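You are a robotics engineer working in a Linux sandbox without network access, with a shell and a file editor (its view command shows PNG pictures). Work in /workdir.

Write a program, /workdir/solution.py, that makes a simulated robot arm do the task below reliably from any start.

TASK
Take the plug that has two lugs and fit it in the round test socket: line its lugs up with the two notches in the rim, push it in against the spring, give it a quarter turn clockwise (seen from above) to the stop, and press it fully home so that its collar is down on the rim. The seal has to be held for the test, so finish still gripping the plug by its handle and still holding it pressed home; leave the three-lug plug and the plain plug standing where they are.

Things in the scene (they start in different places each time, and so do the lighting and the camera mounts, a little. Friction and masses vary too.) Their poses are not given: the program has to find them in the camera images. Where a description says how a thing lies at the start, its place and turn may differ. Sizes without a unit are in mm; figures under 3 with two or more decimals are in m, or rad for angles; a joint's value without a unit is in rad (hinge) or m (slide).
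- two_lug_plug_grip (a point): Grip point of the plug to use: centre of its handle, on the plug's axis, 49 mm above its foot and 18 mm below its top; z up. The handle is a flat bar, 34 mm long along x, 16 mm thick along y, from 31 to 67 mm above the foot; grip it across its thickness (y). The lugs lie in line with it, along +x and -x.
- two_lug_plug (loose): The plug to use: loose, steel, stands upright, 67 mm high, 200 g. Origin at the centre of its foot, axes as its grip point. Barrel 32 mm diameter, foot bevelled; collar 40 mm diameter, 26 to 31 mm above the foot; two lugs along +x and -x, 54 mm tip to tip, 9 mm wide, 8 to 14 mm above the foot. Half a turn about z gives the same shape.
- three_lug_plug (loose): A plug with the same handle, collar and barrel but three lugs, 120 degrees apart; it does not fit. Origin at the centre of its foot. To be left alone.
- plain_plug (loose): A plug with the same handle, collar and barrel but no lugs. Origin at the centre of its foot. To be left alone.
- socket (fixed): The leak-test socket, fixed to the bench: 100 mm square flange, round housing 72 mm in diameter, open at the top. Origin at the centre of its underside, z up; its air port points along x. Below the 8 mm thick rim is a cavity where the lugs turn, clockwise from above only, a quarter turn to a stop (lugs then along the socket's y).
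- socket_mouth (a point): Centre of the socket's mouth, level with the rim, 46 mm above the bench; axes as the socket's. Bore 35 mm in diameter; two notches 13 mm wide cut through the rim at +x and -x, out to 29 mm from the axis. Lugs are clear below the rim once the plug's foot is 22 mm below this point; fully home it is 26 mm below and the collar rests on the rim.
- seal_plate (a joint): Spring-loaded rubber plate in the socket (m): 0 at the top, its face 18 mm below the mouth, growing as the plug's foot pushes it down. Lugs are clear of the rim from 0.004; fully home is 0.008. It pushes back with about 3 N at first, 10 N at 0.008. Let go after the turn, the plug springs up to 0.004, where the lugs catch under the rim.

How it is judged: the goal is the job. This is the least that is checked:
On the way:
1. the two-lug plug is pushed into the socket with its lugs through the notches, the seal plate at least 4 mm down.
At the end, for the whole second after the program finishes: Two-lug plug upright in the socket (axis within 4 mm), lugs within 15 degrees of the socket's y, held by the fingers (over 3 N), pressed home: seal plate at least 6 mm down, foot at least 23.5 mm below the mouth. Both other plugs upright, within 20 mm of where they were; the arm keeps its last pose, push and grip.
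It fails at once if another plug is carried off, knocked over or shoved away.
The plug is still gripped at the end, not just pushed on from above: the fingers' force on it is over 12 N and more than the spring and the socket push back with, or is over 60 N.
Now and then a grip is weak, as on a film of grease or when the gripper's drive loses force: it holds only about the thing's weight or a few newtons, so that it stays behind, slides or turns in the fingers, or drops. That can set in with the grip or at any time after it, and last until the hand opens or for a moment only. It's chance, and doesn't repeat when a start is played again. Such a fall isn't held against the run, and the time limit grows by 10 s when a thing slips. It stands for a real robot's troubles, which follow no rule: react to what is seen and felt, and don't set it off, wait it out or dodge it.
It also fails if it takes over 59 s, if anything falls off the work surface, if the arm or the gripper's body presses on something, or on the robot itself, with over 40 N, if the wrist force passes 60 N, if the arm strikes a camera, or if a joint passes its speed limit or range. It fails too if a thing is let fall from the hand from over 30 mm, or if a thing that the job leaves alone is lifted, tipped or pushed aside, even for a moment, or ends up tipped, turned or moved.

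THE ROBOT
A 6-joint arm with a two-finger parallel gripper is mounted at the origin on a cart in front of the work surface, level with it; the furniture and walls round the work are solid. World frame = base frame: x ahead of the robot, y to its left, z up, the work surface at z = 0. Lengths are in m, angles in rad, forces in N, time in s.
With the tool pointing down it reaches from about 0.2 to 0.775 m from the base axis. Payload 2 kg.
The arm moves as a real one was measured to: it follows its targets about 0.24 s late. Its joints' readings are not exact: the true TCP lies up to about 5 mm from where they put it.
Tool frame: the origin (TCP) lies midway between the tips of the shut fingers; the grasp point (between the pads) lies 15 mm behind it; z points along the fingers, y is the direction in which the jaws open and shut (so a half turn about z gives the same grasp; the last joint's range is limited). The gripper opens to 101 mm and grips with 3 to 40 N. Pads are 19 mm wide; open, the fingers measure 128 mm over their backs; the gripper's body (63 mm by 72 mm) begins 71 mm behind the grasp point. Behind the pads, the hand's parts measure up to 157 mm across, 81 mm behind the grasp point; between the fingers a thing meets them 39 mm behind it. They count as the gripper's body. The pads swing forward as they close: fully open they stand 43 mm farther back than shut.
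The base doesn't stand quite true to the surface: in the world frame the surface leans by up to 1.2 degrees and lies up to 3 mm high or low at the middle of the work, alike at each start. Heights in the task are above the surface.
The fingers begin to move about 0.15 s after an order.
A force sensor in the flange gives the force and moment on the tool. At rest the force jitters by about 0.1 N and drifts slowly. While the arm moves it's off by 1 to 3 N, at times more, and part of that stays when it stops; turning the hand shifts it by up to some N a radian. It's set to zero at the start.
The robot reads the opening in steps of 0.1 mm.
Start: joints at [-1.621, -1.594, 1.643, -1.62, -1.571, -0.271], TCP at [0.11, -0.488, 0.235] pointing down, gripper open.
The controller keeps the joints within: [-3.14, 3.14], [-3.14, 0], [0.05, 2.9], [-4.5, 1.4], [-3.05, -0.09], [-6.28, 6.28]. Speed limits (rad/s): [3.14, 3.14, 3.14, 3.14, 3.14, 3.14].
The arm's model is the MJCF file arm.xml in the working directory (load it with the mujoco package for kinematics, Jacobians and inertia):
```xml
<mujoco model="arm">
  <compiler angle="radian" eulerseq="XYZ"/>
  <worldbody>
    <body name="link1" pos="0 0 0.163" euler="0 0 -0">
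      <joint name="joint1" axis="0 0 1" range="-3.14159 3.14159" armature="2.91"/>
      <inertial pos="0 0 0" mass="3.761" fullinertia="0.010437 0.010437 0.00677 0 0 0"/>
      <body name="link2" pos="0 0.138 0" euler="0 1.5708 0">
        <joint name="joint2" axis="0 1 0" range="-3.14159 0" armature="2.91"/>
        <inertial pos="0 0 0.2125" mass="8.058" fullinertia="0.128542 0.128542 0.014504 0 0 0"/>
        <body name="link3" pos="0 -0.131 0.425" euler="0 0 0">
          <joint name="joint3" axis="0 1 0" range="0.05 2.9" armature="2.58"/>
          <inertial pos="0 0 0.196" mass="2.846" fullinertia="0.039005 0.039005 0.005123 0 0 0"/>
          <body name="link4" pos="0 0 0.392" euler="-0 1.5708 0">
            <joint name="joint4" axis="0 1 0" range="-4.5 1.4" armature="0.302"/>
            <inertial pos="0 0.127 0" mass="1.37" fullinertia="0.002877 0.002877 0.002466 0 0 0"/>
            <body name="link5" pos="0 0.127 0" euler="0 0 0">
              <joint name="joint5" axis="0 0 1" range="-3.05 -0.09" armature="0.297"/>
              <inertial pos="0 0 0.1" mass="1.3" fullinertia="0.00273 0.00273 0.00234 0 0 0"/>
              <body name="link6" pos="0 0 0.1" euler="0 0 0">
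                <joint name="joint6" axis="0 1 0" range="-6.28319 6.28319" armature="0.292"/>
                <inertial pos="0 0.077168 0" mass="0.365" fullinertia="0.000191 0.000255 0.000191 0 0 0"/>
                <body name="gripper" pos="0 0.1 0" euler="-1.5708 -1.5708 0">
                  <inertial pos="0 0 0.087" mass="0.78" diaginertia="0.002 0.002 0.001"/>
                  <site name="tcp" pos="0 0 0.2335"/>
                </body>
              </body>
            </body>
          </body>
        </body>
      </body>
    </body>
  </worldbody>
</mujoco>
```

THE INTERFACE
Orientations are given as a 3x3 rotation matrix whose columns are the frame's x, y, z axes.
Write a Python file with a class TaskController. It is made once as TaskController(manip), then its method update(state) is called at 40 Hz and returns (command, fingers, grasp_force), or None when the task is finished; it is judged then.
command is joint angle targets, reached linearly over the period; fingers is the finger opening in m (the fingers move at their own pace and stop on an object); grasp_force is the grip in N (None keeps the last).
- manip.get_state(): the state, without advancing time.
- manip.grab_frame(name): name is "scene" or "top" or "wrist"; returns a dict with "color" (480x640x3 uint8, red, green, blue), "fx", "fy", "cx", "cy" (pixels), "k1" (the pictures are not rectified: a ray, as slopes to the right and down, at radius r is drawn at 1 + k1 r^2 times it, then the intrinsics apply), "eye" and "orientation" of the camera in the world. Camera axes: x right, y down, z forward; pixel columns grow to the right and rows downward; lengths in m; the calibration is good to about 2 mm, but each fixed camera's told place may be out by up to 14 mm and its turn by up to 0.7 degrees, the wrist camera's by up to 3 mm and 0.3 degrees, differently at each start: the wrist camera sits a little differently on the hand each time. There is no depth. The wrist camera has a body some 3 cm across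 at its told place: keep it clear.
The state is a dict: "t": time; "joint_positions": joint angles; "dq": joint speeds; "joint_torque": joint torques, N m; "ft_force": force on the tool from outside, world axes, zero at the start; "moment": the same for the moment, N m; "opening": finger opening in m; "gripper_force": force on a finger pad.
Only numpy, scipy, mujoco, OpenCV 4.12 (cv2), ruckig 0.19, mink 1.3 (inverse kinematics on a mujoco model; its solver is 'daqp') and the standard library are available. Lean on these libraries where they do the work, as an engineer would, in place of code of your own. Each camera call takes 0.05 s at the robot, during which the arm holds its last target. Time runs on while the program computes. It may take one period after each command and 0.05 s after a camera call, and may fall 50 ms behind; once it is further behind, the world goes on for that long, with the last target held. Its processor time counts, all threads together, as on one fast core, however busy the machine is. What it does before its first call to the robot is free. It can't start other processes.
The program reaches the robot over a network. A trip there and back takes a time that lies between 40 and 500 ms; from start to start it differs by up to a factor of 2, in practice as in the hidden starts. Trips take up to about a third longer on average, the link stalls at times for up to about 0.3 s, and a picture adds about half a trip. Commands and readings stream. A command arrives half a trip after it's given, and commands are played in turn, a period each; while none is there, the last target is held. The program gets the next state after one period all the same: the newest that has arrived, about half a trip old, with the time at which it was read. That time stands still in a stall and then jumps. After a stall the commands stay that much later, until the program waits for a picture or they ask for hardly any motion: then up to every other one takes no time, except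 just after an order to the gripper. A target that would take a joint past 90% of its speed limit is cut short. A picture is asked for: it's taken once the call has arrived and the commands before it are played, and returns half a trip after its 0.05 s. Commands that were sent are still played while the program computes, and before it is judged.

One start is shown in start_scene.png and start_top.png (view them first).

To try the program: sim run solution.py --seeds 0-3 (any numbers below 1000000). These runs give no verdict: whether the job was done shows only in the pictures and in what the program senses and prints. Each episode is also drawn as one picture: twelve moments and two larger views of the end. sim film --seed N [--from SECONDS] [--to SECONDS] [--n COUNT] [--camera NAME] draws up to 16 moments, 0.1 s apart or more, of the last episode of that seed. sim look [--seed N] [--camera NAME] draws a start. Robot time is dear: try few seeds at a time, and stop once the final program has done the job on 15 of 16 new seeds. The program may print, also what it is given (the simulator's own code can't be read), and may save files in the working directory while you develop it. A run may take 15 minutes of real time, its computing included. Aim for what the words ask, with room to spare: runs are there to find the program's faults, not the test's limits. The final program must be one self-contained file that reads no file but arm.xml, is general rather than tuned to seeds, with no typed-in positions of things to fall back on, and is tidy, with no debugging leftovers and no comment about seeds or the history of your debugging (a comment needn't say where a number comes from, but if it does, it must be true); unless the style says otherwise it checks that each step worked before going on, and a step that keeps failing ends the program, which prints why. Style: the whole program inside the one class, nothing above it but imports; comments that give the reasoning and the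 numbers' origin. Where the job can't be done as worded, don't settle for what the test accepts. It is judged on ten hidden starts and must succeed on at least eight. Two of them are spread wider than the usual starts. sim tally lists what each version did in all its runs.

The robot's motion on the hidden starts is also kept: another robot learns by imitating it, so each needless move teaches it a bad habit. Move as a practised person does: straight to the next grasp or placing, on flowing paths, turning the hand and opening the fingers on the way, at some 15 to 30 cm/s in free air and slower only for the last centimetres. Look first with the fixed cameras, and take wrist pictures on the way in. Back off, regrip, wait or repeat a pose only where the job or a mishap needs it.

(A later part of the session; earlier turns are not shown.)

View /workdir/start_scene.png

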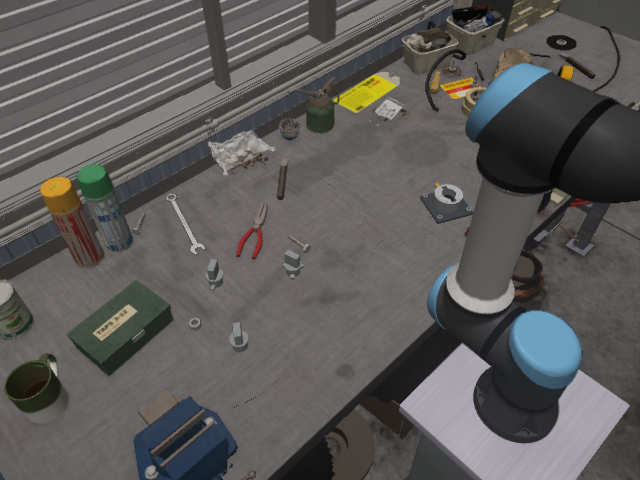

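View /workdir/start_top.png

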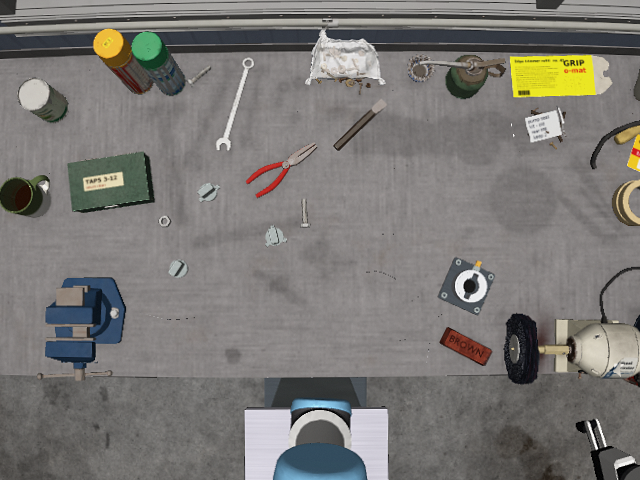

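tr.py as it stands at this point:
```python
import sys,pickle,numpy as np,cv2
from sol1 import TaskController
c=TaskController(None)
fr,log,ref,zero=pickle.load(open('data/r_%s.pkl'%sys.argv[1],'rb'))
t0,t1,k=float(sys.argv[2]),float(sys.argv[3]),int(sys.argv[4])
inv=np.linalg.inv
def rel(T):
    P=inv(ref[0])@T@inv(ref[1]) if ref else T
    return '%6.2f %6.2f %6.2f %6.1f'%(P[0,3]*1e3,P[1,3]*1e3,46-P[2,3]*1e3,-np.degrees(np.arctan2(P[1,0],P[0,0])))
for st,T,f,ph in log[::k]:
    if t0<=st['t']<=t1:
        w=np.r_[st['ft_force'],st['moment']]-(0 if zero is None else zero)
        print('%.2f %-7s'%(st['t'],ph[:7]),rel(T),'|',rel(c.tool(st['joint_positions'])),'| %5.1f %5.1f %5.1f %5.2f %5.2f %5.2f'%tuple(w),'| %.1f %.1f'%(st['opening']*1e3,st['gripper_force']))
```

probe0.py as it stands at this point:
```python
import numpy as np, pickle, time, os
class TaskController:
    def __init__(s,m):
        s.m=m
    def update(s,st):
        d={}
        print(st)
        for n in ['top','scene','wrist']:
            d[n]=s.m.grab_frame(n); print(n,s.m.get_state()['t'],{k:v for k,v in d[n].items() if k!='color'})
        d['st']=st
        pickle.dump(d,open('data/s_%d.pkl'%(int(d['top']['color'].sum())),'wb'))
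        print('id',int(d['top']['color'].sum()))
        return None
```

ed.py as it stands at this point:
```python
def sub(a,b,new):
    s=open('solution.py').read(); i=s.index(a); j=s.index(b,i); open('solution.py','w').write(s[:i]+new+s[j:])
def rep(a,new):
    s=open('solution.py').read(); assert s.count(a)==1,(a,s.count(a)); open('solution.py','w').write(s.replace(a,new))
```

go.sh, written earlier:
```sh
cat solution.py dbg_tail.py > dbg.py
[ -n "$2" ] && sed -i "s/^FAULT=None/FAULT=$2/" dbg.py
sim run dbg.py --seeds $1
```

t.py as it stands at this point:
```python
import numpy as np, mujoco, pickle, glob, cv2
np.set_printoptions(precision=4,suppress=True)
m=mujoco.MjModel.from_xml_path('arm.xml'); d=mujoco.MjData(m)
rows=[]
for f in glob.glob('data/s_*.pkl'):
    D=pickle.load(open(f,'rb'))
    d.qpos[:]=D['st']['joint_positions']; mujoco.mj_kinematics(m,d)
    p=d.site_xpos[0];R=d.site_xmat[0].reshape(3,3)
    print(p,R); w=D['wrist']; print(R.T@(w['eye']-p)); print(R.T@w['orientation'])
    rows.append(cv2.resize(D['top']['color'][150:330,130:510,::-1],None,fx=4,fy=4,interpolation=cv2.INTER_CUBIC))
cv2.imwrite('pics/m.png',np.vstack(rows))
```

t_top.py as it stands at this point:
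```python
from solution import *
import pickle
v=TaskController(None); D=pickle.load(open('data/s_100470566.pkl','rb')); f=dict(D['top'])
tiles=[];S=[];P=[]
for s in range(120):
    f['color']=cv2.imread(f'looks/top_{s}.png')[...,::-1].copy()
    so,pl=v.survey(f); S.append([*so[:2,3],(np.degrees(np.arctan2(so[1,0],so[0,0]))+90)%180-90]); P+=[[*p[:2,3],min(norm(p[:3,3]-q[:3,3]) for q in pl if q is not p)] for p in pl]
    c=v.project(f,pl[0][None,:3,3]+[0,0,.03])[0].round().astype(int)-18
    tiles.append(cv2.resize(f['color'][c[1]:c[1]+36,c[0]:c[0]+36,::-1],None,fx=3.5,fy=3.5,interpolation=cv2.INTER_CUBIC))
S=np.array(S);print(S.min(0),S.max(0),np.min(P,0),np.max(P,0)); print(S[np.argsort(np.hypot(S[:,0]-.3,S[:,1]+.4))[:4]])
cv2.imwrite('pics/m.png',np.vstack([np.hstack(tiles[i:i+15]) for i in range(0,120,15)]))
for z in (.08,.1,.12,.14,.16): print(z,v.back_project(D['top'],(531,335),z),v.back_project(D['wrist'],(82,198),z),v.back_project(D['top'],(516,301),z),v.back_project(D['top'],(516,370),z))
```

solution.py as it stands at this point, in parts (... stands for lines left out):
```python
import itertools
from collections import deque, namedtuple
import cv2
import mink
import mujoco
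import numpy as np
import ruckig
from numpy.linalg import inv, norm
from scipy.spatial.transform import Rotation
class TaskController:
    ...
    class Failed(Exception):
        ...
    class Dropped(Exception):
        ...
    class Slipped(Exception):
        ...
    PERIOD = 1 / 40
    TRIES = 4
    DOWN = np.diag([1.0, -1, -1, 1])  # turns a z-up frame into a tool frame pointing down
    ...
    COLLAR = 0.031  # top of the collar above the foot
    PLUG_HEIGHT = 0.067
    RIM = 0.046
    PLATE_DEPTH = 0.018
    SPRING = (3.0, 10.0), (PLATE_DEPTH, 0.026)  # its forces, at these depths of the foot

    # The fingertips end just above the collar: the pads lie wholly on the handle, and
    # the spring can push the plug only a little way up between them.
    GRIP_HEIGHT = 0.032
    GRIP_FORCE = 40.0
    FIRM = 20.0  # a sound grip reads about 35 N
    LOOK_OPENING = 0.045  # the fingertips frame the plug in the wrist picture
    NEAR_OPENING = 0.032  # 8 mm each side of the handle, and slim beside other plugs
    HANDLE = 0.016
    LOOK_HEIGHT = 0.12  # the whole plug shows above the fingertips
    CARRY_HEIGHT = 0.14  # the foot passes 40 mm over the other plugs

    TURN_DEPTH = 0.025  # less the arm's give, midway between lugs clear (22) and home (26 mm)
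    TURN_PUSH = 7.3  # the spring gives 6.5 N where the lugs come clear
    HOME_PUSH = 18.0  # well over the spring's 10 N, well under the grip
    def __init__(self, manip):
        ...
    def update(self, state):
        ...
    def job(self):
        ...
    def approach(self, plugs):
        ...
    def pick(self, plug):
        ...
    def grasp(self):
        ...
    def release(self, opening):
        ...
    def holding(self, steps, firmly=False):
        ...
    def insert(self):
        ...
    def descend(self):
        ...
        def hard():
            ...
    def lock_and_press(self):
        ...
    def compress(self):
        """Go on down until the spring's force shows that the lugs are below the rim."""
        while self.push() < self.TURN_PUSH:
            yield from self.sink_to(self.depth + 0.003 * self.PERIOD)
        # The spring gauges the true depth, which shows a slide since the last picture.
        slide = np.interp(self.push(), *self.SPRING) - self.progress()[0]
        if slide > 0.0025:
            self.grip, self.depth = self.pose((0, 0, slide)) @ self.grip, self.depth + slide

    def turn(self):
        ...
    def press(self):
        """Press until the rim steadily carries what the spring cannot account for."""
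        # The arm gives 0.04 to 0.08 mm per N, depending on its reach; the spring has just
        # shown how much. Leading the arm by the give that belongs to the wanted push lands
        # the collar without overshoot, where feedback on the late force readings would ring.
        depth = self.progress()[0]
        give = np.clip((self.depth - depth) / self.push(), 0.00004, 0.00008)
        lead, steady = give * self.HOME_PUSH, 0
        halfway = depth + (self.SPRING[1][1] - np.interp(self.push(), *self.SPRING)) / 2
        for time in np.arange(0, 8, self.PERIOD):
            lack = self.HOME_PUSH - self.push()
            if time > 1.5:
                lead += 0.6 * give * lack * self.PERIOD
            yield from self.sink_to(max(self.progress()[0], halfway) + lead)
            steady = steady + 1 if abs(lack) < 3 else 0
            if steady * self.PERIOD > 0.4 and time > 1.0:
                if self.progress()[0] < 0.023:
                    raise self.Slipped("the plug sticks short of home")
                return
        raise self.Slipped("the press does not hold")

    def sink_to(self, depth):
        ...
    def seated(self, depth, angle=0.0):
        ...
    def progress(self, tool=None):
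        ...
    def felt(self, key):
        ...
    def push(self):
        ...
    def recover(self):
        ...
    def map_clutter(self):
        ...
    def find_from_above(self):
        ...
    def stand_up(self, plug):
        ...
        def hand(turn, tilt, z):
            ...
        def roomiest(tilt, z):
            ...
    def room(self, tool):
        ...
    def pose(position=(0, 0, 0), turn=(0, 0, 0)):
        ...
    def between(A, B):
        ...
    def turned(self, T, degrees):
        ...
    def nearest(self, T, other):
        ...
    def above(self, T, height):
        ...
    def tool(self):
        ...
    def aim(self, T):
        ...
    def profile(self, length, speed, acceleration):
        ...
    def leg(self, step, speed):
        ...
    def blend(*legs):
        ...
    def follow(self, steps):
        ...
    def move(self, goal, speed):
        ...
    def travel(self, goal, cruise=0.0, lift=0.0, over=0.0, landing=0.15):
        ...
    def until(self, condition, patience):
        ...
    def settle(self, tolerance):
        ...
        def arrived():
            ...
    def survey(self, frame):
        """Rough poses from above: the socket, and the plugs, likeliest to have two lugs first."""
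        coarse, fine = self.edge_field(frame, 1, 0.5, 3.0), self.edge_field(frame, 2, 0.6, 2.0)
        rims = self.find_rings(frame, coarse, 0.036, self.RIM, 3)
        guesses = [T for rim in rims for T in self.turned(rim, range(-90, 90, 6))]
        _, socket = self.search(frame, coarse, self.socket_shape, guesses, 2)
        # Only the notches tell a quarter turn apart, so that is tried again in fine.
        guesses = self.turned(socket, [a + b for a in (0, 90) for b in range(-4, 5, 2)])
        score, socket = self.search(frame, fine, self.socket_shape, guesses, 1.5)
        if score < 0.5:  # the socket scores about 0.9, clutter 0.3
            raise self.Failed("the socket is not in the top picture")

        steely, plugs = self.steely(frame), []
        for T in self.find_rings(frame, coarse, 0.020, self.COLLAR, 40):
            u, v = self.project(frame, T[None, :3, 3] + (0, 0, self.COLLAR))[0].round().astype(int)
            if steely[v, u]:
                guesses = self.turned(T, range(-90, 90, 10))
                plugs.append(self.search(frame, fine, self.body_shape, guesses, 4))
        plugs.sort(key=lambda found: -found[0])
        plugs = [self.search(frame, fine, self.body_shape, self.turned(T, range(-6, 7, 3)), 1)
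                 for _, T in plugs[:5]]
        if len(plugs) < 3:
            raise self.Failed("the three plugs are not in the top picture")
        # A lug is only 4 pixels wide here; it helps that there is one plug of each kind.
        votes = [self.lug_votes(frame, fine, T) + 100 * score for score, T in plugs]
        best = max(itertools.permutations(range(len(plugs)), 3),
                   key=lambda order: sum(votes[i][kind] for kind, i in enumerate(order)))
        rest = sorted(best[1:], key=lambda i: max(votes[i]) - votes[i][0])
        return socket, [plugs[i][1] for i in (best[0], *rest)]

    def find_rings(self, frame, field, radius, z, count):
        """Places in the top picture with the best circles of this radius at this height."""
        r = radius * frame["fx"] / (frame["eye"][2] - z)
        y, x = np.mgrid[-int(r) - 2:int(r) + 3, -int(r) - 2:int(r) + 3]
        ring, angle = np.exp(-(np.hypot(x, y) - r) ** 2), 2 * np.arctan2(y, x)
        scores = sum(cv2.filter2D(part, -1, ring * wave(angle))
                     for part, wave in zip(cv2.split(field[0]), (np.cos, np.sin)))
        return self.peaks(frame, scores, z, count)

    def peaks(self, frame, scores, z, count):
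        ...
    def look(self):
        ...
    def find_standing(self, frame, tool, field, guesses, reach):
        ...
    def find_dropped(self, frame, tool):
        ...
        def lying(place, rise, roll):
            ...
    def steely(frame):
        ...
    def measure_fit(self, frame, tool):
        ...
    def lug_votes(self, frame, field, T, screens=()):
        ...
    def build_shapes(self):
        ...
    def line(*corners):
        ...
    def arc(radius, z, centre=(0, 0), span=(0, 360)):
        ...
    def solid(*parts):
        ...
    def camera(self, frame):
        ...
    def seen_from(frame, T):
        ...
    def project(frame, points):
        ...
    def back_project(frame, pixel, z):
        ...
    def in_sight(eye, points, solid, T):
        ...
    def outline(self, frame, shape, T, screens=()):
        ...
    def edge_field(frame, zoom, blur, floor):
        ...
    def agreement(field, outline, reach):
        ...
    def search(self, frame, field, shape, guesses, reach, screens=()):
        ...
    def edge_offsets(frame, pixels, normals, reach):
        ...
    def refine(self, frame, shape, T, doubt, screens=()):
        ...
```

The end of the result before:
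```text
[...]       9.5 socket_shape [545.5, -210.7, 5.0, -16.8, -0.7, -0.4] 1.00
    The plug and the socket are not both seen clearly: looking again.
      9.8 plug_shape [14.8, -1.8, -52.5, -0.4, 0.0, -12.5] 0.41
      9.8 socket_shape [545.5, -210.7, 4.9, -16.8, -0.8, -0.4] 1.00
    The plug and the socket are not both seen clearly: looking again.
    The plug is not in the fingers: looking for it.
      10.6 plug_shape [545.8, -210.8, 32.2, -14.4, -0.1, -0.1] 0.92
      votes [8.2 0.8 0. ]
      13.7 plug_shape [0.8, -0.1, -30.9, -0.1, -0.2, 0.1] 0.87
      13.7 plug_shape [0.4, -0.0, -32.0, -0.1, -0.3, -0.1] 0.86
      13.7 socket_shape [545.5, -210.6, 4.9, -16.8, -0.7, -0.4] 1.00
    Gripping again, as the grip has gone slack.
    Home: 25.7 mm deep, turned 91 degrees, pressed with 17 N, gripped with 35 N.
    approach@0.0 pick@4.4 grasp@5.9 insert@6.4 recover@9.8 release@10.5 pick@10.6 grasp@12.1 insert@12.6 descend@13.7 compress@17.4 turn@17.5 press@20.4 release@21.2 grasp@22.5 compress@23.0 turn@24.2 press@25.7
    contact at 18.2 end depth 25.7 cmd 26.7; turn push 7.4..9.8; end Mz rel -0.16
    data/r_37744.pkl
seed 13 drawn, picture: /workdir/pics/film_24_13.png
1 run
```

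```bash
cd /workdir; python tr.py 37744 20.7 23.2 5; sim run solution.py --seeds 1000-1007
```

```text
20.80 press     0.04   0.43  25.65   91.5 |   0.08   0.11  24.77   93.3 |  -4.1   2.4  11.6  0.25  1.85  0.47 | 15.1 37.4
20.93 press     0.04   0.43  25.86   91.5 |   0.08   0.14  25.05   92.3 |  -2.3   2.4   9.2  0.13  1.25  0.03 | 15.1 36.8
21.05 press     0.04   0.43  25.96   91.5 |   0.15   0.18  25.16   91.8 |  -1.7   1.9   8.6  0.11  0.99 -0.03 | 15.1 36.7
21.18 press     0.04   0.43  26.07   91.5 |   0.26   0.21  25.26   91.6 |  -0.4   2.0   7.9  0.07  0.62 -0.03 | 15.6 18.0
21.31 release   0.26   0.23  25.29   91.6 |   0.26   0.23  25.40   91.5 |  -0.4   2.0   8.2  0.07  0.63 -0.04 | 15.7 16.1
21.44 release   0.26   0.23  25.29   91.6 |   0.28   0.20  25.41   91.5 |  -0.6   2.2   8.1  0.13  0.67 -0.04 | 15.7 16.1
21.51 release   0.26   0.23  25.29   91.6 |   0.48   0.16  25.22   91.6 |   1.6   1.7   7.7 -0.09 -0.28 -0.02 | 18.7 3.0
21.51 release   0.26   0.23  25.29   91.6 |   0.48   0.16  25.22   91.6 |   1.6   1.7   7.7 -0.09 -0.28 -0.02 | 18.7 3.0
21.81 release   0.26   0.22  25.26   91.6 |   0.24   0.24  25.34   91.6 |   1.3   1.8   2.1  0.04  0.02 -0.01 | 32.0 0.0
21.94 release   0.16   0.14  24.06   90.3 |   0.26   0.23  25.30   91.6 |   1.3   2.1   2.1  0.03  0.01 -0.02 | 32.0 0.0
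22.07 release   0.02   0.02  22.28   88.3 |   0.26   0.23  25.30   91.6 |   1.1   2.1   2.2  0.03  0.01 -0.02 | 32.0 0.0
22.18 release   0.00   0.00  22.00   88.0 |   0.25   0.23  25.27   91.6 |   1.4   2.0   2.0  0.04  0.01 -0.02 | 32.0 0.0
22.31 release   0.00   0.00  22.00   88.0 |   0.19   0.24  24.82   91.0 |   1.1   2.1   2.1  0.03  0.02 -0.00 | 32.0 0.0
22.44 release   0.00   0.00  22.00   88.0 |   0.13   0.10  23.57   89.7 |   1.2   2.1   2.1  0.03  0.01 -0.01 | 32.0 0.0
22.56 grasp     0.00   0.00  22.00   88.0 |   0.08   0.05  22.70   88.8 |   1.0   2.1   1.7  0.01  0.00 -0.01 | 32.0 0.0
22.69 grasp     0.00   0.00  22.00   88.0 |   0.04   0.02  22.25   88.3 |   1.1   2.0   1.2  0.01  0.01 -0.01 | 32.0 0.0
22.82 grasp     0.00   0.00  22.00   88.0 |   0.04  -0.00  22.08   88.1 |   1.5   2.1   1.6  0.02  0.00 -0.02 | 30.9 0.0
22.93 grasp     0.00   0.00  22.00   88.0 |   0.03   0.01  22.03   88.0 |   1.3   2.3   5.6  0.21 -0.12 -0.06 | 16.5 6.2
23.05 compres   0.00   0.00  22.23   88.0 |   0.18  -0.02  21.73   88.0 |   0.6   2.6   5.1  0.21  0.22 -0.06 | 15.4 34.2
23.07 compres   0.00   0.00  22.60   88.0 |   0.18  -0.03  21.72   88.0 |   0.9   2.7   5.0  0.21  0.23 -0.05 | 15.4 34.2
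seed 1000: ran (20.82 s, 0.41 s of it while the program computed)
  peaks (forces smoothed over 0.04 s; joint_speed as a share of its limit): {'wrist_N': 15.85, 'joint_speed': 0.39}
  printed:
    Home: 25.4 mm deep, turned 92 degrees, pressed with 16 N, gripped with 38 N.
seed 1001: ran (19.11 s, 0.41 s of it while the program computed)
  peaks (forces smoothed over 0.04 s; joint_speed as a share of its limit): {'wrist_N': 17.83, 'joint_speed': 0.38}
  printed:
    Home: 26.7 mm deep, turned 91 degrees, pressed with 19 N, gripped with 39 N.
seed 1002: ran (17.13 s, 0.37 s of it while the program computed)
  peaks (forces smoothed over 0.04 s; joint_speed as a share of its limit): {'wrist_N': 18.14, 'joint_speed': 0.56}
  printed:
    Home: 26.4 mm deep, turned 91 degrees, pressed with 19 N, gripped with 38 N.
seed 1003: ran (21.67 s, 0.34 s of it while the program computed)
  peaks (forces smoothed over 0.04 s; joint_speed as a share of its limit): {'wrist_N': 16.25, 'joint_speed': 0.52}
  printed:
    That is not the two-lug plug: trying the next.
    That is not the two-lug plug: trying the next.
    Home: 24.7 mm deep, turned 92 degrees, pressed with 17 N, gripped with 38 N.
seed 1004: ran (18.29 s, 0.33 s of it while the program computed)
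  peaks (forces smoothed over 0.04 s; joint_speed as a share of its limit): {'wrist_N': 16.55, 'joint_speed': 0.39}
  printed:
    Home: 26.3 mm deep, turned 92 degrees, pressed with 17 N, gripped with 38 N.
seed 1005: ran (18.87 s, 0.36 s of it while the program computed)
  peaks (forces smoothed over 0.04 s; joint_speed as a share of its limit): {'wrist_N': 16.17, 'joint_speed': 0.39}
  printed:
    Home: 25.7 mm deep, turned 92 degrees, pressed with 17 N, gripped with 39 N.
seed 1006: ran (18.25 s, 0.37 s of it while the program computed)
  peaks (forces smoothed over 0.04 s; joint_speed as a share of its limit): {'wrist_N': 22.02, 'joint_speed': 0.38}
  printed:
    Home: 24.5 mm deep, turned 92 degrees, pressed with 21 N, gripped with 49 N.
seed 1007: ran (20.3 s, 0.3 s of it while the program computed)
  peaks (forces smoothed over 0.04 s; joint_speed as a share of its limit): {'wrist_N': 15.99, 'joint_speed': 0.39}
  printed:
    Home: 26.4 mm deep, turned 92 degrees, pressed with 17 N, gripped with 38 N.
seed 1000 drawn, picture: /workdir/pics/film_32_1000.png
seed 1001 drawn, picture: /workdir/pics/film_32_1001.png
seed 1002 drawn, picture: /workdir/pics/film_32_1002.png
seed 1003 drawn, picture: /workdir/pics/film_32_1003.png
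seed 1004 drawn, picture: /workdir/pics/film_32_1004.png
seed 1005 drawn, picture: /workdir/pics/film_32_1005.png
seed 1006 drawn, picture: /workdir/pics/film_32_1006.png
seed 1007 drawn, picture: /workdir/pics/film_32_1007.png
8 run
```

```bash
cd /workdir; sh go.sh 1006 | tee o.txt; python tr.py $(grep -o 'r_[0-9]*' o.txt | cut -c3-) 15 30 5;  sim run probe0.py --seeds 1003 | grep ' id ' | tee o.txt; python - <<'E'
from solution import *
import pickle
v=TaskController(None); f=pickle.load(open('data/s_%s.pkl'%open('o.txt').read().split()[1],'rb'))['top']
L=v.lug_votes; tiles=[]
def lv(fr,fi,T):
    r=L(fr,fi,T); print(T[:2,3].round(3),r.round(1),v.agreement(fi,v.outline(fr,v.body_shape,T),0))
    c=v.project(f,T[None,:3,3]+[0,0,.03])[0].round().astype(int)-20
    im=cv2.resize(f['color'][c[1]:c[1]+40,c[0]:c[0]+40,::-1],None,fx=8,fy=8,interpolation=cv2.INTER_CUBIC)
    for u in v.outline(f,v.plug_shape,T)[1]: cv2.circle(im,tuple(((u-c+.5)*8-.5).round().astype(int).tolist()),0,(0,0,255))
    tiles.append(im); return r
v.lug_votes=lv; v.survey(f); cv2.imwrite('pics/m.png',np.hstack(tiles))
E
```

View /workdir/pics/m.png

```text
seed 1006: ran (18.08 s, 0.29 s of it while the program computed)
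  peaks (forces smoothed over 0.04 s; joint_speed as a share of its limit): {'wrist_N': 22.28, 'joint_speed': 0.39}
  printed:
      4.1 fingertip_shape [1.5, -0.8, 3.3, -0.1, 0.1, 0.0] 1.00
      4.1 plug_shape [538.0, 99.7, 2.4, -20.1, -0.1, -0.1] 0.93
      votes [ 7.  -4.8  0. ]
      8.0 plug_shape [0.8, -0.2, -33.3, -0.1, -0.2, 0.2] 0.84
      8.0 plug_shape [1.3, -0.3, -32.0, -0.2, -0.1, 0.2] 0.84
      8.0 socket_shape [440.5, -95.7, 3.2, -18.6, -0.6, -0.5] 0.93
    Home: 24.0 mm deep, turned 92 degrees, pressed with 21 N, gripped with 48 N.
    approach@0.0 pick@4.1 grasp@5.6 insert@6.1 descend@8.0 compress@11.4 turn@11.4 press@14.6
    contact at 15.9 end depth 24.0 cmd 24.8; turn push 7.4..10.5; end Mz rel -0.07
    data/r_40739.pkl
seed 1006 drawn, picture: /workdir/pics/film_33_1006.png
1 run
15.10 press    -0.00   0.00  23.28   91.7 |  -0.24  -0.14  22.56   93.3 |  -9.7   2.9  12.1  0.53  2.37  0.42 | 14.9 47.3
15.22 press    -0.00   0.00  23.54   91.7 |  -0.21  -0.11  22.82   92.4 |  -7.3   2.8   9.3  0.42  1.75  0.01 | 14.9 46.7
15.36 press    -0.00   0.00  23.70   91.7 |  -0.12  -0.10  22.98   91.9 |  -6.5   2.5   8.8  0.41  1.47 -0.04 | 14.9 46.7
15.47 press    -0.00   0.00  23.87   91.7 |  -0.08  -0.09  23.15   91.8 |  -6.2   2.6   8.8  0.40  1.39 -0.05 | 14.9 46.6
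15.60 press    -0.00   0.00  24.04   91.7 |  -0.06  -0.09  23.32   91.7 |  -6.3   2.2   9.0  0.40  1.39 -0.05 | 14.9 46.7
15.72 press    -0.00   0.00  24.22   91.7 |  -0.05  -0.09  23.50   91.7 |  -6.3   2.3   9.1  0.40  1.40 -0.06 | 14.9 46.7
15.85 press    -0.00   0.00  24.39   91.7 |  -0.05  -0.09  23.67   91.7 |  -6.6   2.2   9.5  0.41  1.41 -0.06 | 14.9 46.7
15.97 press    -0.00   0.00  24.56   91.7 |  -0.06  -0.09  23.84   91.7 |  -6.5   2.2   9.5  0.42  1.45 -0.07 | 14.9 46.7
16.09 press    -0.00   0.00  24.64   91.7 |  -0.01  -0.13  23.91   91.7 |  -7.9   2.6  12.6  0.53  1.85 -0.05 | 14.9 47.2
16.23 press    -0.00   0.00  24.70   91.7 |   0.05  -0.16  23.95   91.7 |  -8.9   3.1  15.6  0.64  2.23 -0.03 | 14.9 47.6
16.36 press    -0.00   0.00  24.73   91.7 |   0.09  -0.18  23.99   91.7 |  -9.9   3.3  17.9  0.77  2.58 -0.03 | 14.9 47.9
16.48 press    -0.00   0.00  24.76   91.7 |   0.11  -0.20  24.01   91.7 | -10.7   3.6  19.9  0.85  2.82 -0.03 | 14.9 48.1
16.61 press    -0.00   0.00  24.76   91.7 |   0.13  -0.21  24.02   91.7 | -11.0   3.6  20.5  0.90  2.93 -0.02 | 14.9 48.3
    id 103701071
[0.651 0.237] [-6.4  1.2  0. ] [[0.72679501]]
[0.498 0.325] [-11.7 -20.7   0. ] [[0.6934816]]
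[0.511 0.14 ] [-15.7 -22.8   0. ] [[0.62958781]]
[ 0.333 -0.54 ] [-16.2 -19.3   0. ] [[0.47802443]]
[0.404 0.542] [-24.7 -21.2   0. ] [[0.47113121]]
```

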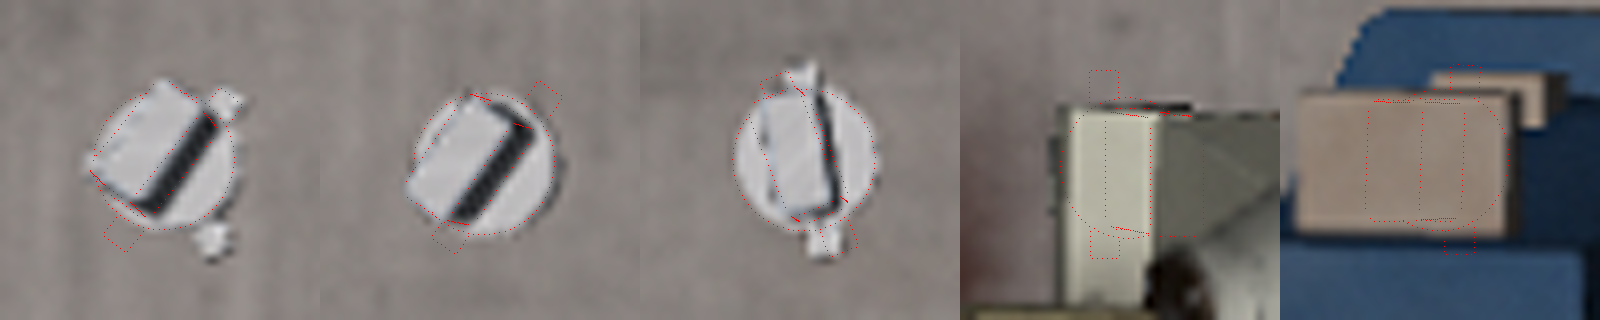

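```bash
cd /workdir; python - <<'E'
from ed import *
sub("        plugs = [self.search(frame, fine, self.body_shape, self.turned(T, range(-6, 7, 3)), 1)","    def find_rings",'''        if len(plugs) < 3:
            raise self.Failed("the three plugs are not in the top picture")
        # The handle alone gives the turn to some 15 degrees, too coarse to place the lugs,
        # so each kind of plug is scored at the turn that suits it best.
        poses, votes = [], []
        for _, rough in plugs[:4]:
            fits = [self.search(frame, fine, self.body_shape, [T], 1)
                    for T in self.turned(rough, range(-20, 21, 4))]
            table = np.array([self.lug_votes(frame, fine, T) + 100 * score for score, T in fits])
            poses.append(fits[table.max(1).argmax()][1])
            votes.append(table.max(0))
        # A lug is only 4 pixels wide here; it helps that there is one plug of each kind.
        best = max(itertools.permutations(range(len(poses)), 3),
                   key=lambda order: sum(votes[i][kind] for kind, i in enumerate(order)))
        rest = sorted(best[1:], key=lambda i: max(votes[i]) - votes[i][0])
        return socket, [poses[i] for i in (best[0], *rest)]

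''')
rep("FIRM = 20.0 ","FIRM = 28.0 ")
rep("if slide > 0.0025:","if slide > 0.0015:")
rep("if self.progress()[0] < 0.023:","if self.progress()[0] < 0.023:  # 26 mm, less what the gauging may be out")
E
python tr.py 40739 5.8 7.2 4
cat > t_top2.py <<'E'
import pickle
src=open('solution.py').read().replace("        rest = sorted(best[1:]","        self.dbg=votes,best\n        rest = sorted(best[1:]"); exec(src)
import time
v=TaskController(None); f=dict(pickle.load(open('data/s_100470566.pkl','rb'))['top']); M=[];tiles=[]
t=time.process_time()
for s in range(120):
    f['color']=cv2.imread(f'looks/top_{s}.png')[...,::-1].copy()
    g=pickle.load(open('data/s_103701071.pkl','rb'))['top'] if s==0 else f
    so,pl=v.survey(g); votes,best=v.dbg; sc=lambda p:sum(votes[i][k] for k,i in enumerate(p))
    M.append((round(sc(best)-max(sc(p) for p in itertools.permutations(range(4),3) if p[0]!=best[0]),1).item(),s,max(best)))
    c=v.project(g,pl[0][None,:3,3]+[0,0,.03])[0].round().astype(int)-18
    tiles.append(cv2.resize(g['color'][c[1]:c[1]+36,c[0]:c[0]+36,::-1],None,fx=3,fy=3,interpolation=cv2.INTER_CUBIC))
print((time.process_time()-t)/120,M[0],sorted(M)[:8],[m for m in M if m[2]==3])
cv2.imwrite('pics/m.png',np.vstack([np.hstack(tiles[i:i+15]) for i in range(0,120,15)]))
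E
python t_top2.py
```

View /workdir/pics/m.png

```text
5.88 grasp    31.33 215.96  45.69    1.6 |  31.33 215.95  45.18    1.6 |   4.3   1.0   1.7 -0.01  0.03  0.12 | 29.0 0.0
5.99 grasp    31.33 215.96  45.69    1.6 |  31.34 215.96  45.48    1.6 |   1.0   2.1  20.2  0.17  1.05  0.09 | 15.6 15.1
6.08 insert   31.33 215.96  45.56    1.6 |  31.56 216.03  45.28    1.6 |   3.3   1.2   7.2 -0.00  0.44  0.11 | 15.1 36.6
6.18 insert   31.37 215.93  42.14    1.6 |  31.57 216.03  45.29    1.6 |   3.0   1.2   7.8 -0.00  0.53  0.11 | 15.1 36.7
6.28 insert   31.50 215.86  30.57    1.6 |  31.57 216.03  45.29    1.6 |   2.8   1.1   7.7 -0.01  0.55  0.11 | 15.1 36.7
6.38 insert   31.72 215.72  10.40    1.6 |  31.38 215.98  45.17    1.6 |   4.2   0.9  -0.4 -0.01  0.04  0.11 | 15.1 35.6
6.48 insert   32.00 215.55 -14.22    1.6 |  31.03 215.84  42.95    1.6 |   5.1   0.4  -1.5  0.01  0.04  0.12 | 15.1 35.6
6.59 insert   32.20 214.96 -37.50    1.6 |  31.12 215.78  34.43    1.6 |   5.0   0.9  -1.7 -0.00  0.04  0.12 | 15.1 35.6
6.69 insert   31.68 209.75 -53.76    1.6 |  31.57 215.75  19.80    1.6 |   4.0   1.3  -1.5 -0.00  0.03  0.12 | 15.1 35.6
6.78 insert   29.90 196.01 -61.07    1.4 |  32.20 215.74   2.02    1.6 |   4.1   1.1  -2.2  0.01  0.02  0.11 | 15.1 35.6
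6.89 insert   26.83 173.48 -62.08    1.2 |  32.73 214.90 -20.47    1.6 |   4.0   1.8  -0.5  0.07 -0.01  0.13 | 15.1 35.6
6.98 insert   22.92 144.84 -61.93    1.0 |  32.51 211.32 -36.90    1.6 |   5.1   2.2   0.4  0.14 -0.03  0.12 | 15.1 35.6
7.08 insert   18.86 115.13 -61.78    0.7 |  31.27 201.82 -49.33    1.5 |   5.6   1.8  -0.2  0.17 -0.04  0.13 | 15.1 35.6
7.19 insert   14.80  85.42 -61.62    0.4 |  28.87 183.46 -56.51    1.3 |   5.3   1.7  -0.2  0.13 -0.03  0.13 | 15.1 35.6
0.3751205901583334 (22.5, 0, 2) [(9.4, 96, 2), (11.3, 100, 2), (12.0, 53, 2), (12.1, 37, 2), (12.5, 114, 2), (13.3, 75, 2), (13.4, 102, 2), (13.7, 22, 2)] [(15.6, 7, 3), (15.3, 61, 3)]
```

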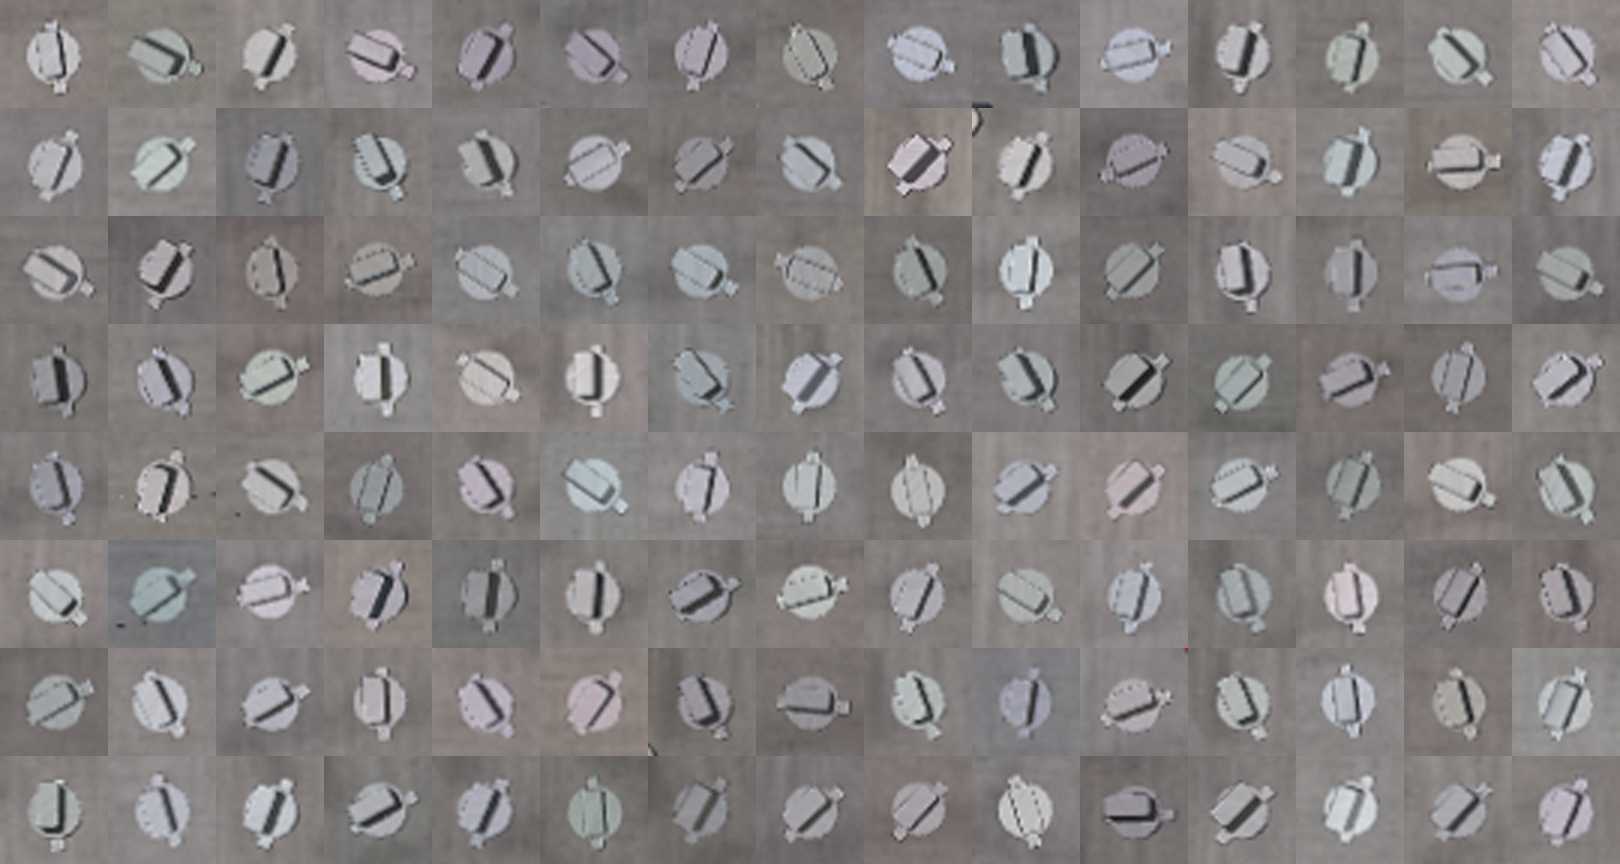

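```bash
cd /workdir; sed -i 's/in plugs\[:4\]/in plugs[:5]/' solution.py; sim run solution.py --seeds 2000-2007 | grep -v drawn; sim run solution.py --seeds 2008-2015 | grep -v drawn; python - <<'E'
import cv2,glob,numpy as np
T=[]
for s in range(2000,2016):
    im=cv2.imread(glob.glob(f'pics/film_*_{s}.png')[0]); T.append(np.hstack([im[790:1010,170:390],im[790:1010,700:960]]))
cv2.imwrite('pics/m.png',np.vstack([np.hstack(T[i:i+4]) for i in range(0,16,4)]))
E
```

View /workdir/pics/m.png

```text
seed 2000: ran (18.27 s, 0.39 s of it while the program computed)
  peaks (forces smoothed over 0.04 s; joint_speed as a share of its limit): {'wrist_N': 18.78, 'joint_speed': 0.39}
  printed:
    Home: 27.2 mm deep, turned 91 degrees, pressed with 18 N, gripped with 39 N.
seed 2001: ran (18.78 s, 0.41 s of it while the program computed)
  peaks (forces smoothed over 0.04 s; joint_speed as a share of its limit): {'wrist_N': 14.8, 'joint_speed': 0.39}
  printed:
    Home: 26.8 mm deep, turned 91 degrees, pressed with 17 N, gripped with 39 N.
seed 2002: ran (18.72 s, 0.38 s of it while the program computed)
  peaks (forces smoothed over 0.04 s; joint_speed as a share of its limit): {'wrist_N': 16.15, 'joint_speed': 0.39}
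  printed:
    Home: 26.2 mm deep, turned 92 degrees, pressed with 17 N, gripped with 37 N.
seed 2003: ran (20.81 s, 0.41 s of it while the program computed)
  peaks (forces smoothed over 0.04 s; joint_speed as a share of its limit): {'wrist_N': 23.24, 'joint_speed': 0.38}
  printed:
    Home: 26.9 mm deep, turned 91 degrees, pressed with 19 N, gripped with 38 N.
seed 2004: ran (19.0 s, 0.33 s of it while the program computed)
  peaks (forces smoothed over 0.04 s; joint_speed as a share of its limit): {'wrist_N': 14.32, 'joint_speed': 0.39}
  printed:
    Home: 26.3 mm deep, turned 91 degrees, pressed with 16 N, gripped with 37 N.
seed 2005: ran (20.0 s, 0.4 s of it while the program computed)
  peaks (forces smoothed over 0.04 s; joint_speed as a share of its limit): {'wrist_N': 15.04, 'joint_speed': 0.39}
  printed:
    Home: 25.7 mm deep, turned 92 degrees, pressed with 16 N, gripped with 38 N.
seed 2006: ran (19.95 s, 0.43 s of it while the program computed)
  peaks (forces smoothed over 0.04 s; joint_speed as a share of its limit): {'wrist_N': 15.37, 'joint_speed': 0.38}
  printed:
    Home: 26.3 mm deep, turned 92 degrees, pressed with 16 N, gripped with 38 N.
seed 2007: ran (18.93 s, 0.32 s of it while the program computed)
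  peaks (forces smoothed over 0.04 s; joint_speed as a share of its limit): {'wrist_N': 18.07, 'joint_speed': 0.38}
  printed:
    Home: 26.0 mm deep, turned 92 degrees, pressed with 18 N, gripped with 38 N.
8 run
seed 2008: ran (19.52 s, 0.53 s of it while the program computed)
  peaks (forces smoothed over 0.04 s; joint_speed as a share of its limit): {'wrist_N': 17.96, 'joint_speed': 0.43}
  printed:
    Home: 27.2 mm deep, turned 91 degrees, pressed with 18 N, gripped with 38 N.
seed 2009: ran (20.16 s, 0.44 s of it while the program computed)
  peaks (forces smoothed over 0.04 s; joint_speed as a share of its limit): {'wrist_N': 15.53, 'joint_speed': 0.39}
  printed:
    Home: 27.5 mm deep, turned 92 degrees, pressed with 17 N, gripped with 35 N.
seed 2010: ran (21.17 s, 0.53 s of it while the program computed)
  peaks (forces smoothed over 0.04 s; joint_speed as a share of its limit): {'wrist_N': 18.63, 'joint_speed': 0.39}
  printed:
    Home: 25.0 mm deep, turned 92 degrees, pressed with 18 N, gripped with 39 N.
seed 2011: ran (19.13 s, 0.53 s of it while the program computed)
  peaks (forces smoothed over 0.04 s; joint_speed as a share of its limit): {'wrist_N': 14.79, 'joint_speed': 0.39}
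  printed:
    Home: 26.6 mm deep, turned 92 degrees, pressed with 16 N, gripped with 39 N.
seed 2012: ran (19.84 s, 0.38 s of it while the program computed)
  peaks (forces smoothed over 0.04 s; joint_speed as a share of its limit): {'wrist_N': 18.1, 'joint_speed': 0.38}
  printed:
    Home: 26.8 mm deep, turned 91 degrees, pressed with 18 N, gripped with 39 N.
seed 2013: ran (18.94 s, 0.36 s of it while the program computed)
  peaks (forces smoothed over 0.04 s; joint_speed as a share of its limit): {'wrist_N': 16.31, 'joint_speed': 0.39}
  printed:
    Home: 26.4 mm deep, turned 92 degrees, pressed with 17 N, gripped with 38 N.
seed 2014: ran (18.94 s, 0.42 s of it while the program computed)
  peaks (forces smoothed over 0.04 s; joint_speed as a share of its limit): {'wrist_N': 16.15, 'joint_speed': 0.38}
  printed:
    Home: 26.8 mm deep, turned 92 degrees, pressed with 17 N, gripped with 39 N.
seed 2015: ran (19.81 s, 0.43 s of it while the program computed)
  peaks (forces smoothed over 0.04 s; joint_speed as a share of its limit): {'wrist_N': 22.2, 'joint_speed': 0.39}
  printed:
    Home: 27.1 mm deep, turned 91 degrees, pressed with 19 N, gripped with 38 N.
8 run
```

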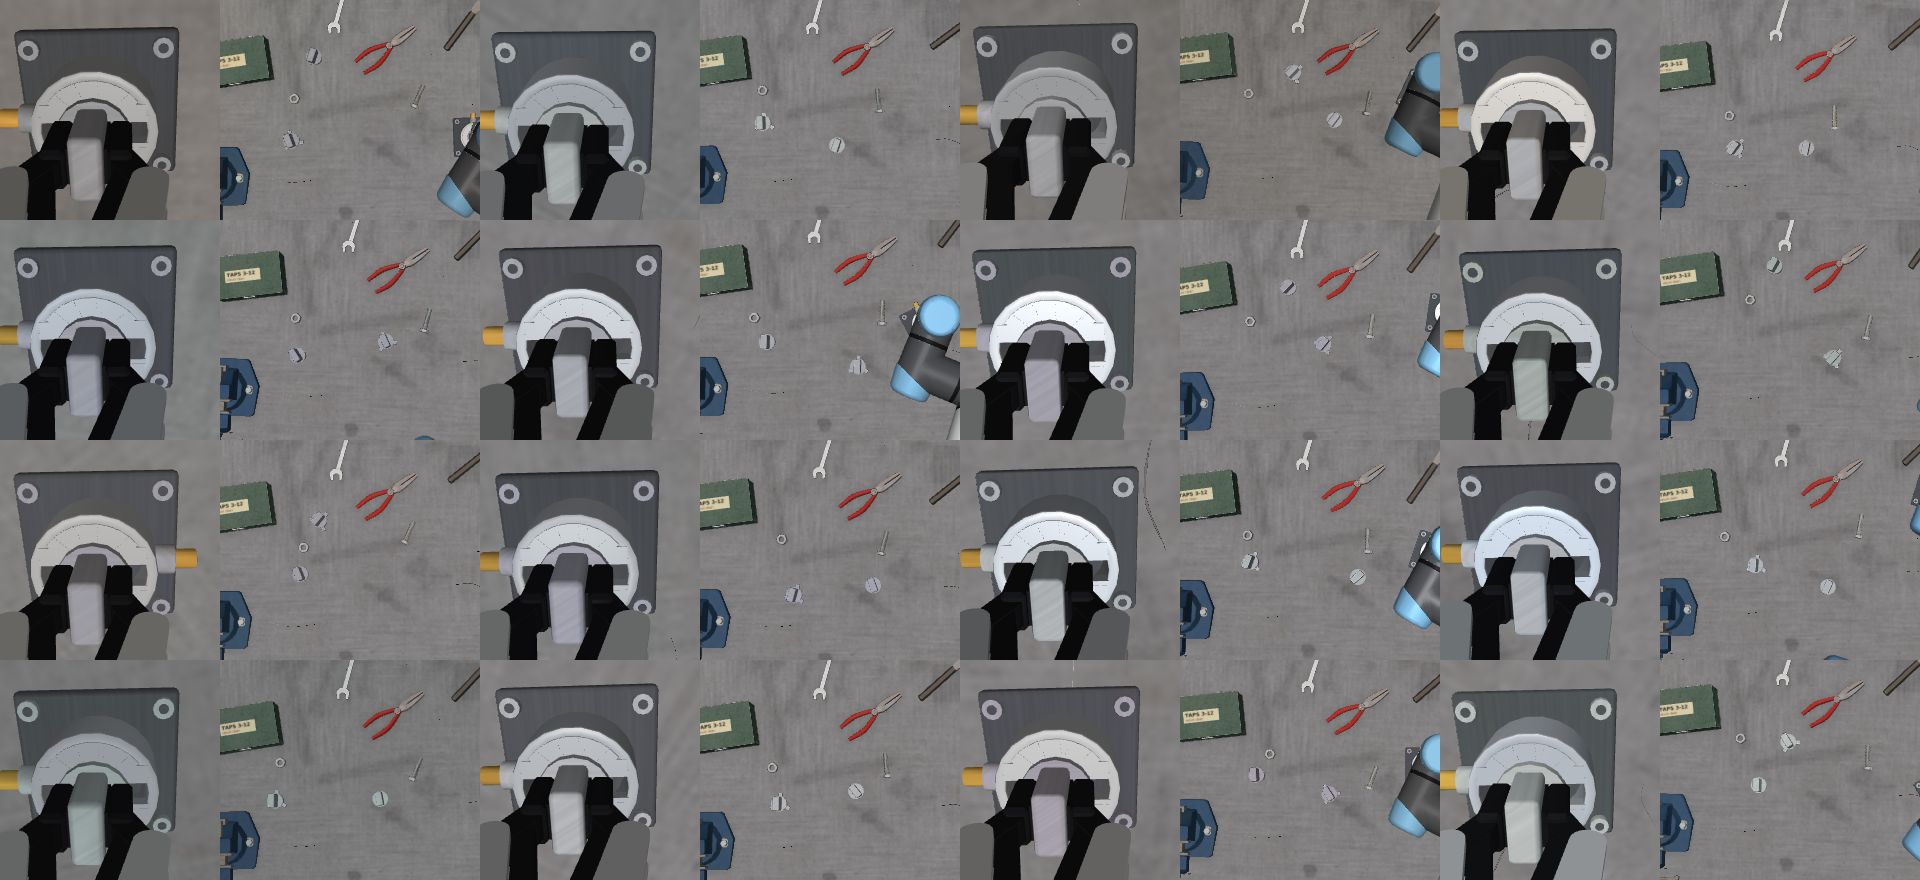

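```bash
cd /workdir; mkdir -p dev; mv probe*.py t*.py vis.py sol1.py mk1.py dbg*.py ed.py ov.py go.sh o.txt data looks dev/; rm -rf __pycache__; ls; grep -niE "seed|debug|pickle|open\(" solution.py; sim tally | tail -25
```

```text
arm.xml
dev
pics
solution.py
start_scene.png
start_top.png
versions 1-9: 16 runs
version 10, dbg.py: 1 runs, on seeds 8; peak wrist force 25 N, highest fall 66 mm, largest shift of a thing to be left alone 0 mm
version 11, dbg.py: 1 runs, on seeds 9; peak wrist force 19 N, highest fall 64 mm, largest shift of a thing to be left alone 0 mm
version 12, dbg.py: 1 runs, on seeds 11; peak wrist force 17 N, highest fall 0 mm, largest shift of a thing to be left alone 0 mm
version 13, dbg.py: 1 runs, on seeds 12; peak wrist force 16 N, highest fall 25 mm, largest shift of a thing to be left alone 0 mm
version 14, dbg.py: 1 runs, on seeds 17; peak wrist force 15 N, highest fall 0 mm, largest shift of a thing to be left alone 0 mm
version 15, dbg.py: 1 runs, on seeds 21; peak wrist force 18 N, highest fall 45 mm, largest shift of a thing to be left alone 0 mm
version 16, dbg.py: 1 runs, on seeds 25; peak wrist force 16 N, highest fall 0 mm, largest shift of a thing to be left alone 0 mm
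version 17, dbg.py: 1 runs, on seeds 13; peak wrist force 25 N, highest fall 43 mm, largest shift of a thing to be left alone 0 mm
version 18, dbg.py: 1 runs, on seeds 13; peak wrist force 16 N, highest fall 40 mm, largest shift of a thing to be left alone 0 mm
version 19, solution.py: 8 runs, on seeds 1000-1007; peak wrist force 22 N, highest fall 0 mm, largest shift of a thing to be left alone 0 mm
version 20, dbg.py: 1 runs, on seeds 1006; peak wrist force 22 N, highest fall 0 mm, largest shift of a thing to be left alone 0 mm
version 21, solution.py as it stands: 16 runs, on seeds 2000-2015; peak wrist force 23 N, highest fall 0 mm, largest shift of a thing to be left alone 0 mm
```

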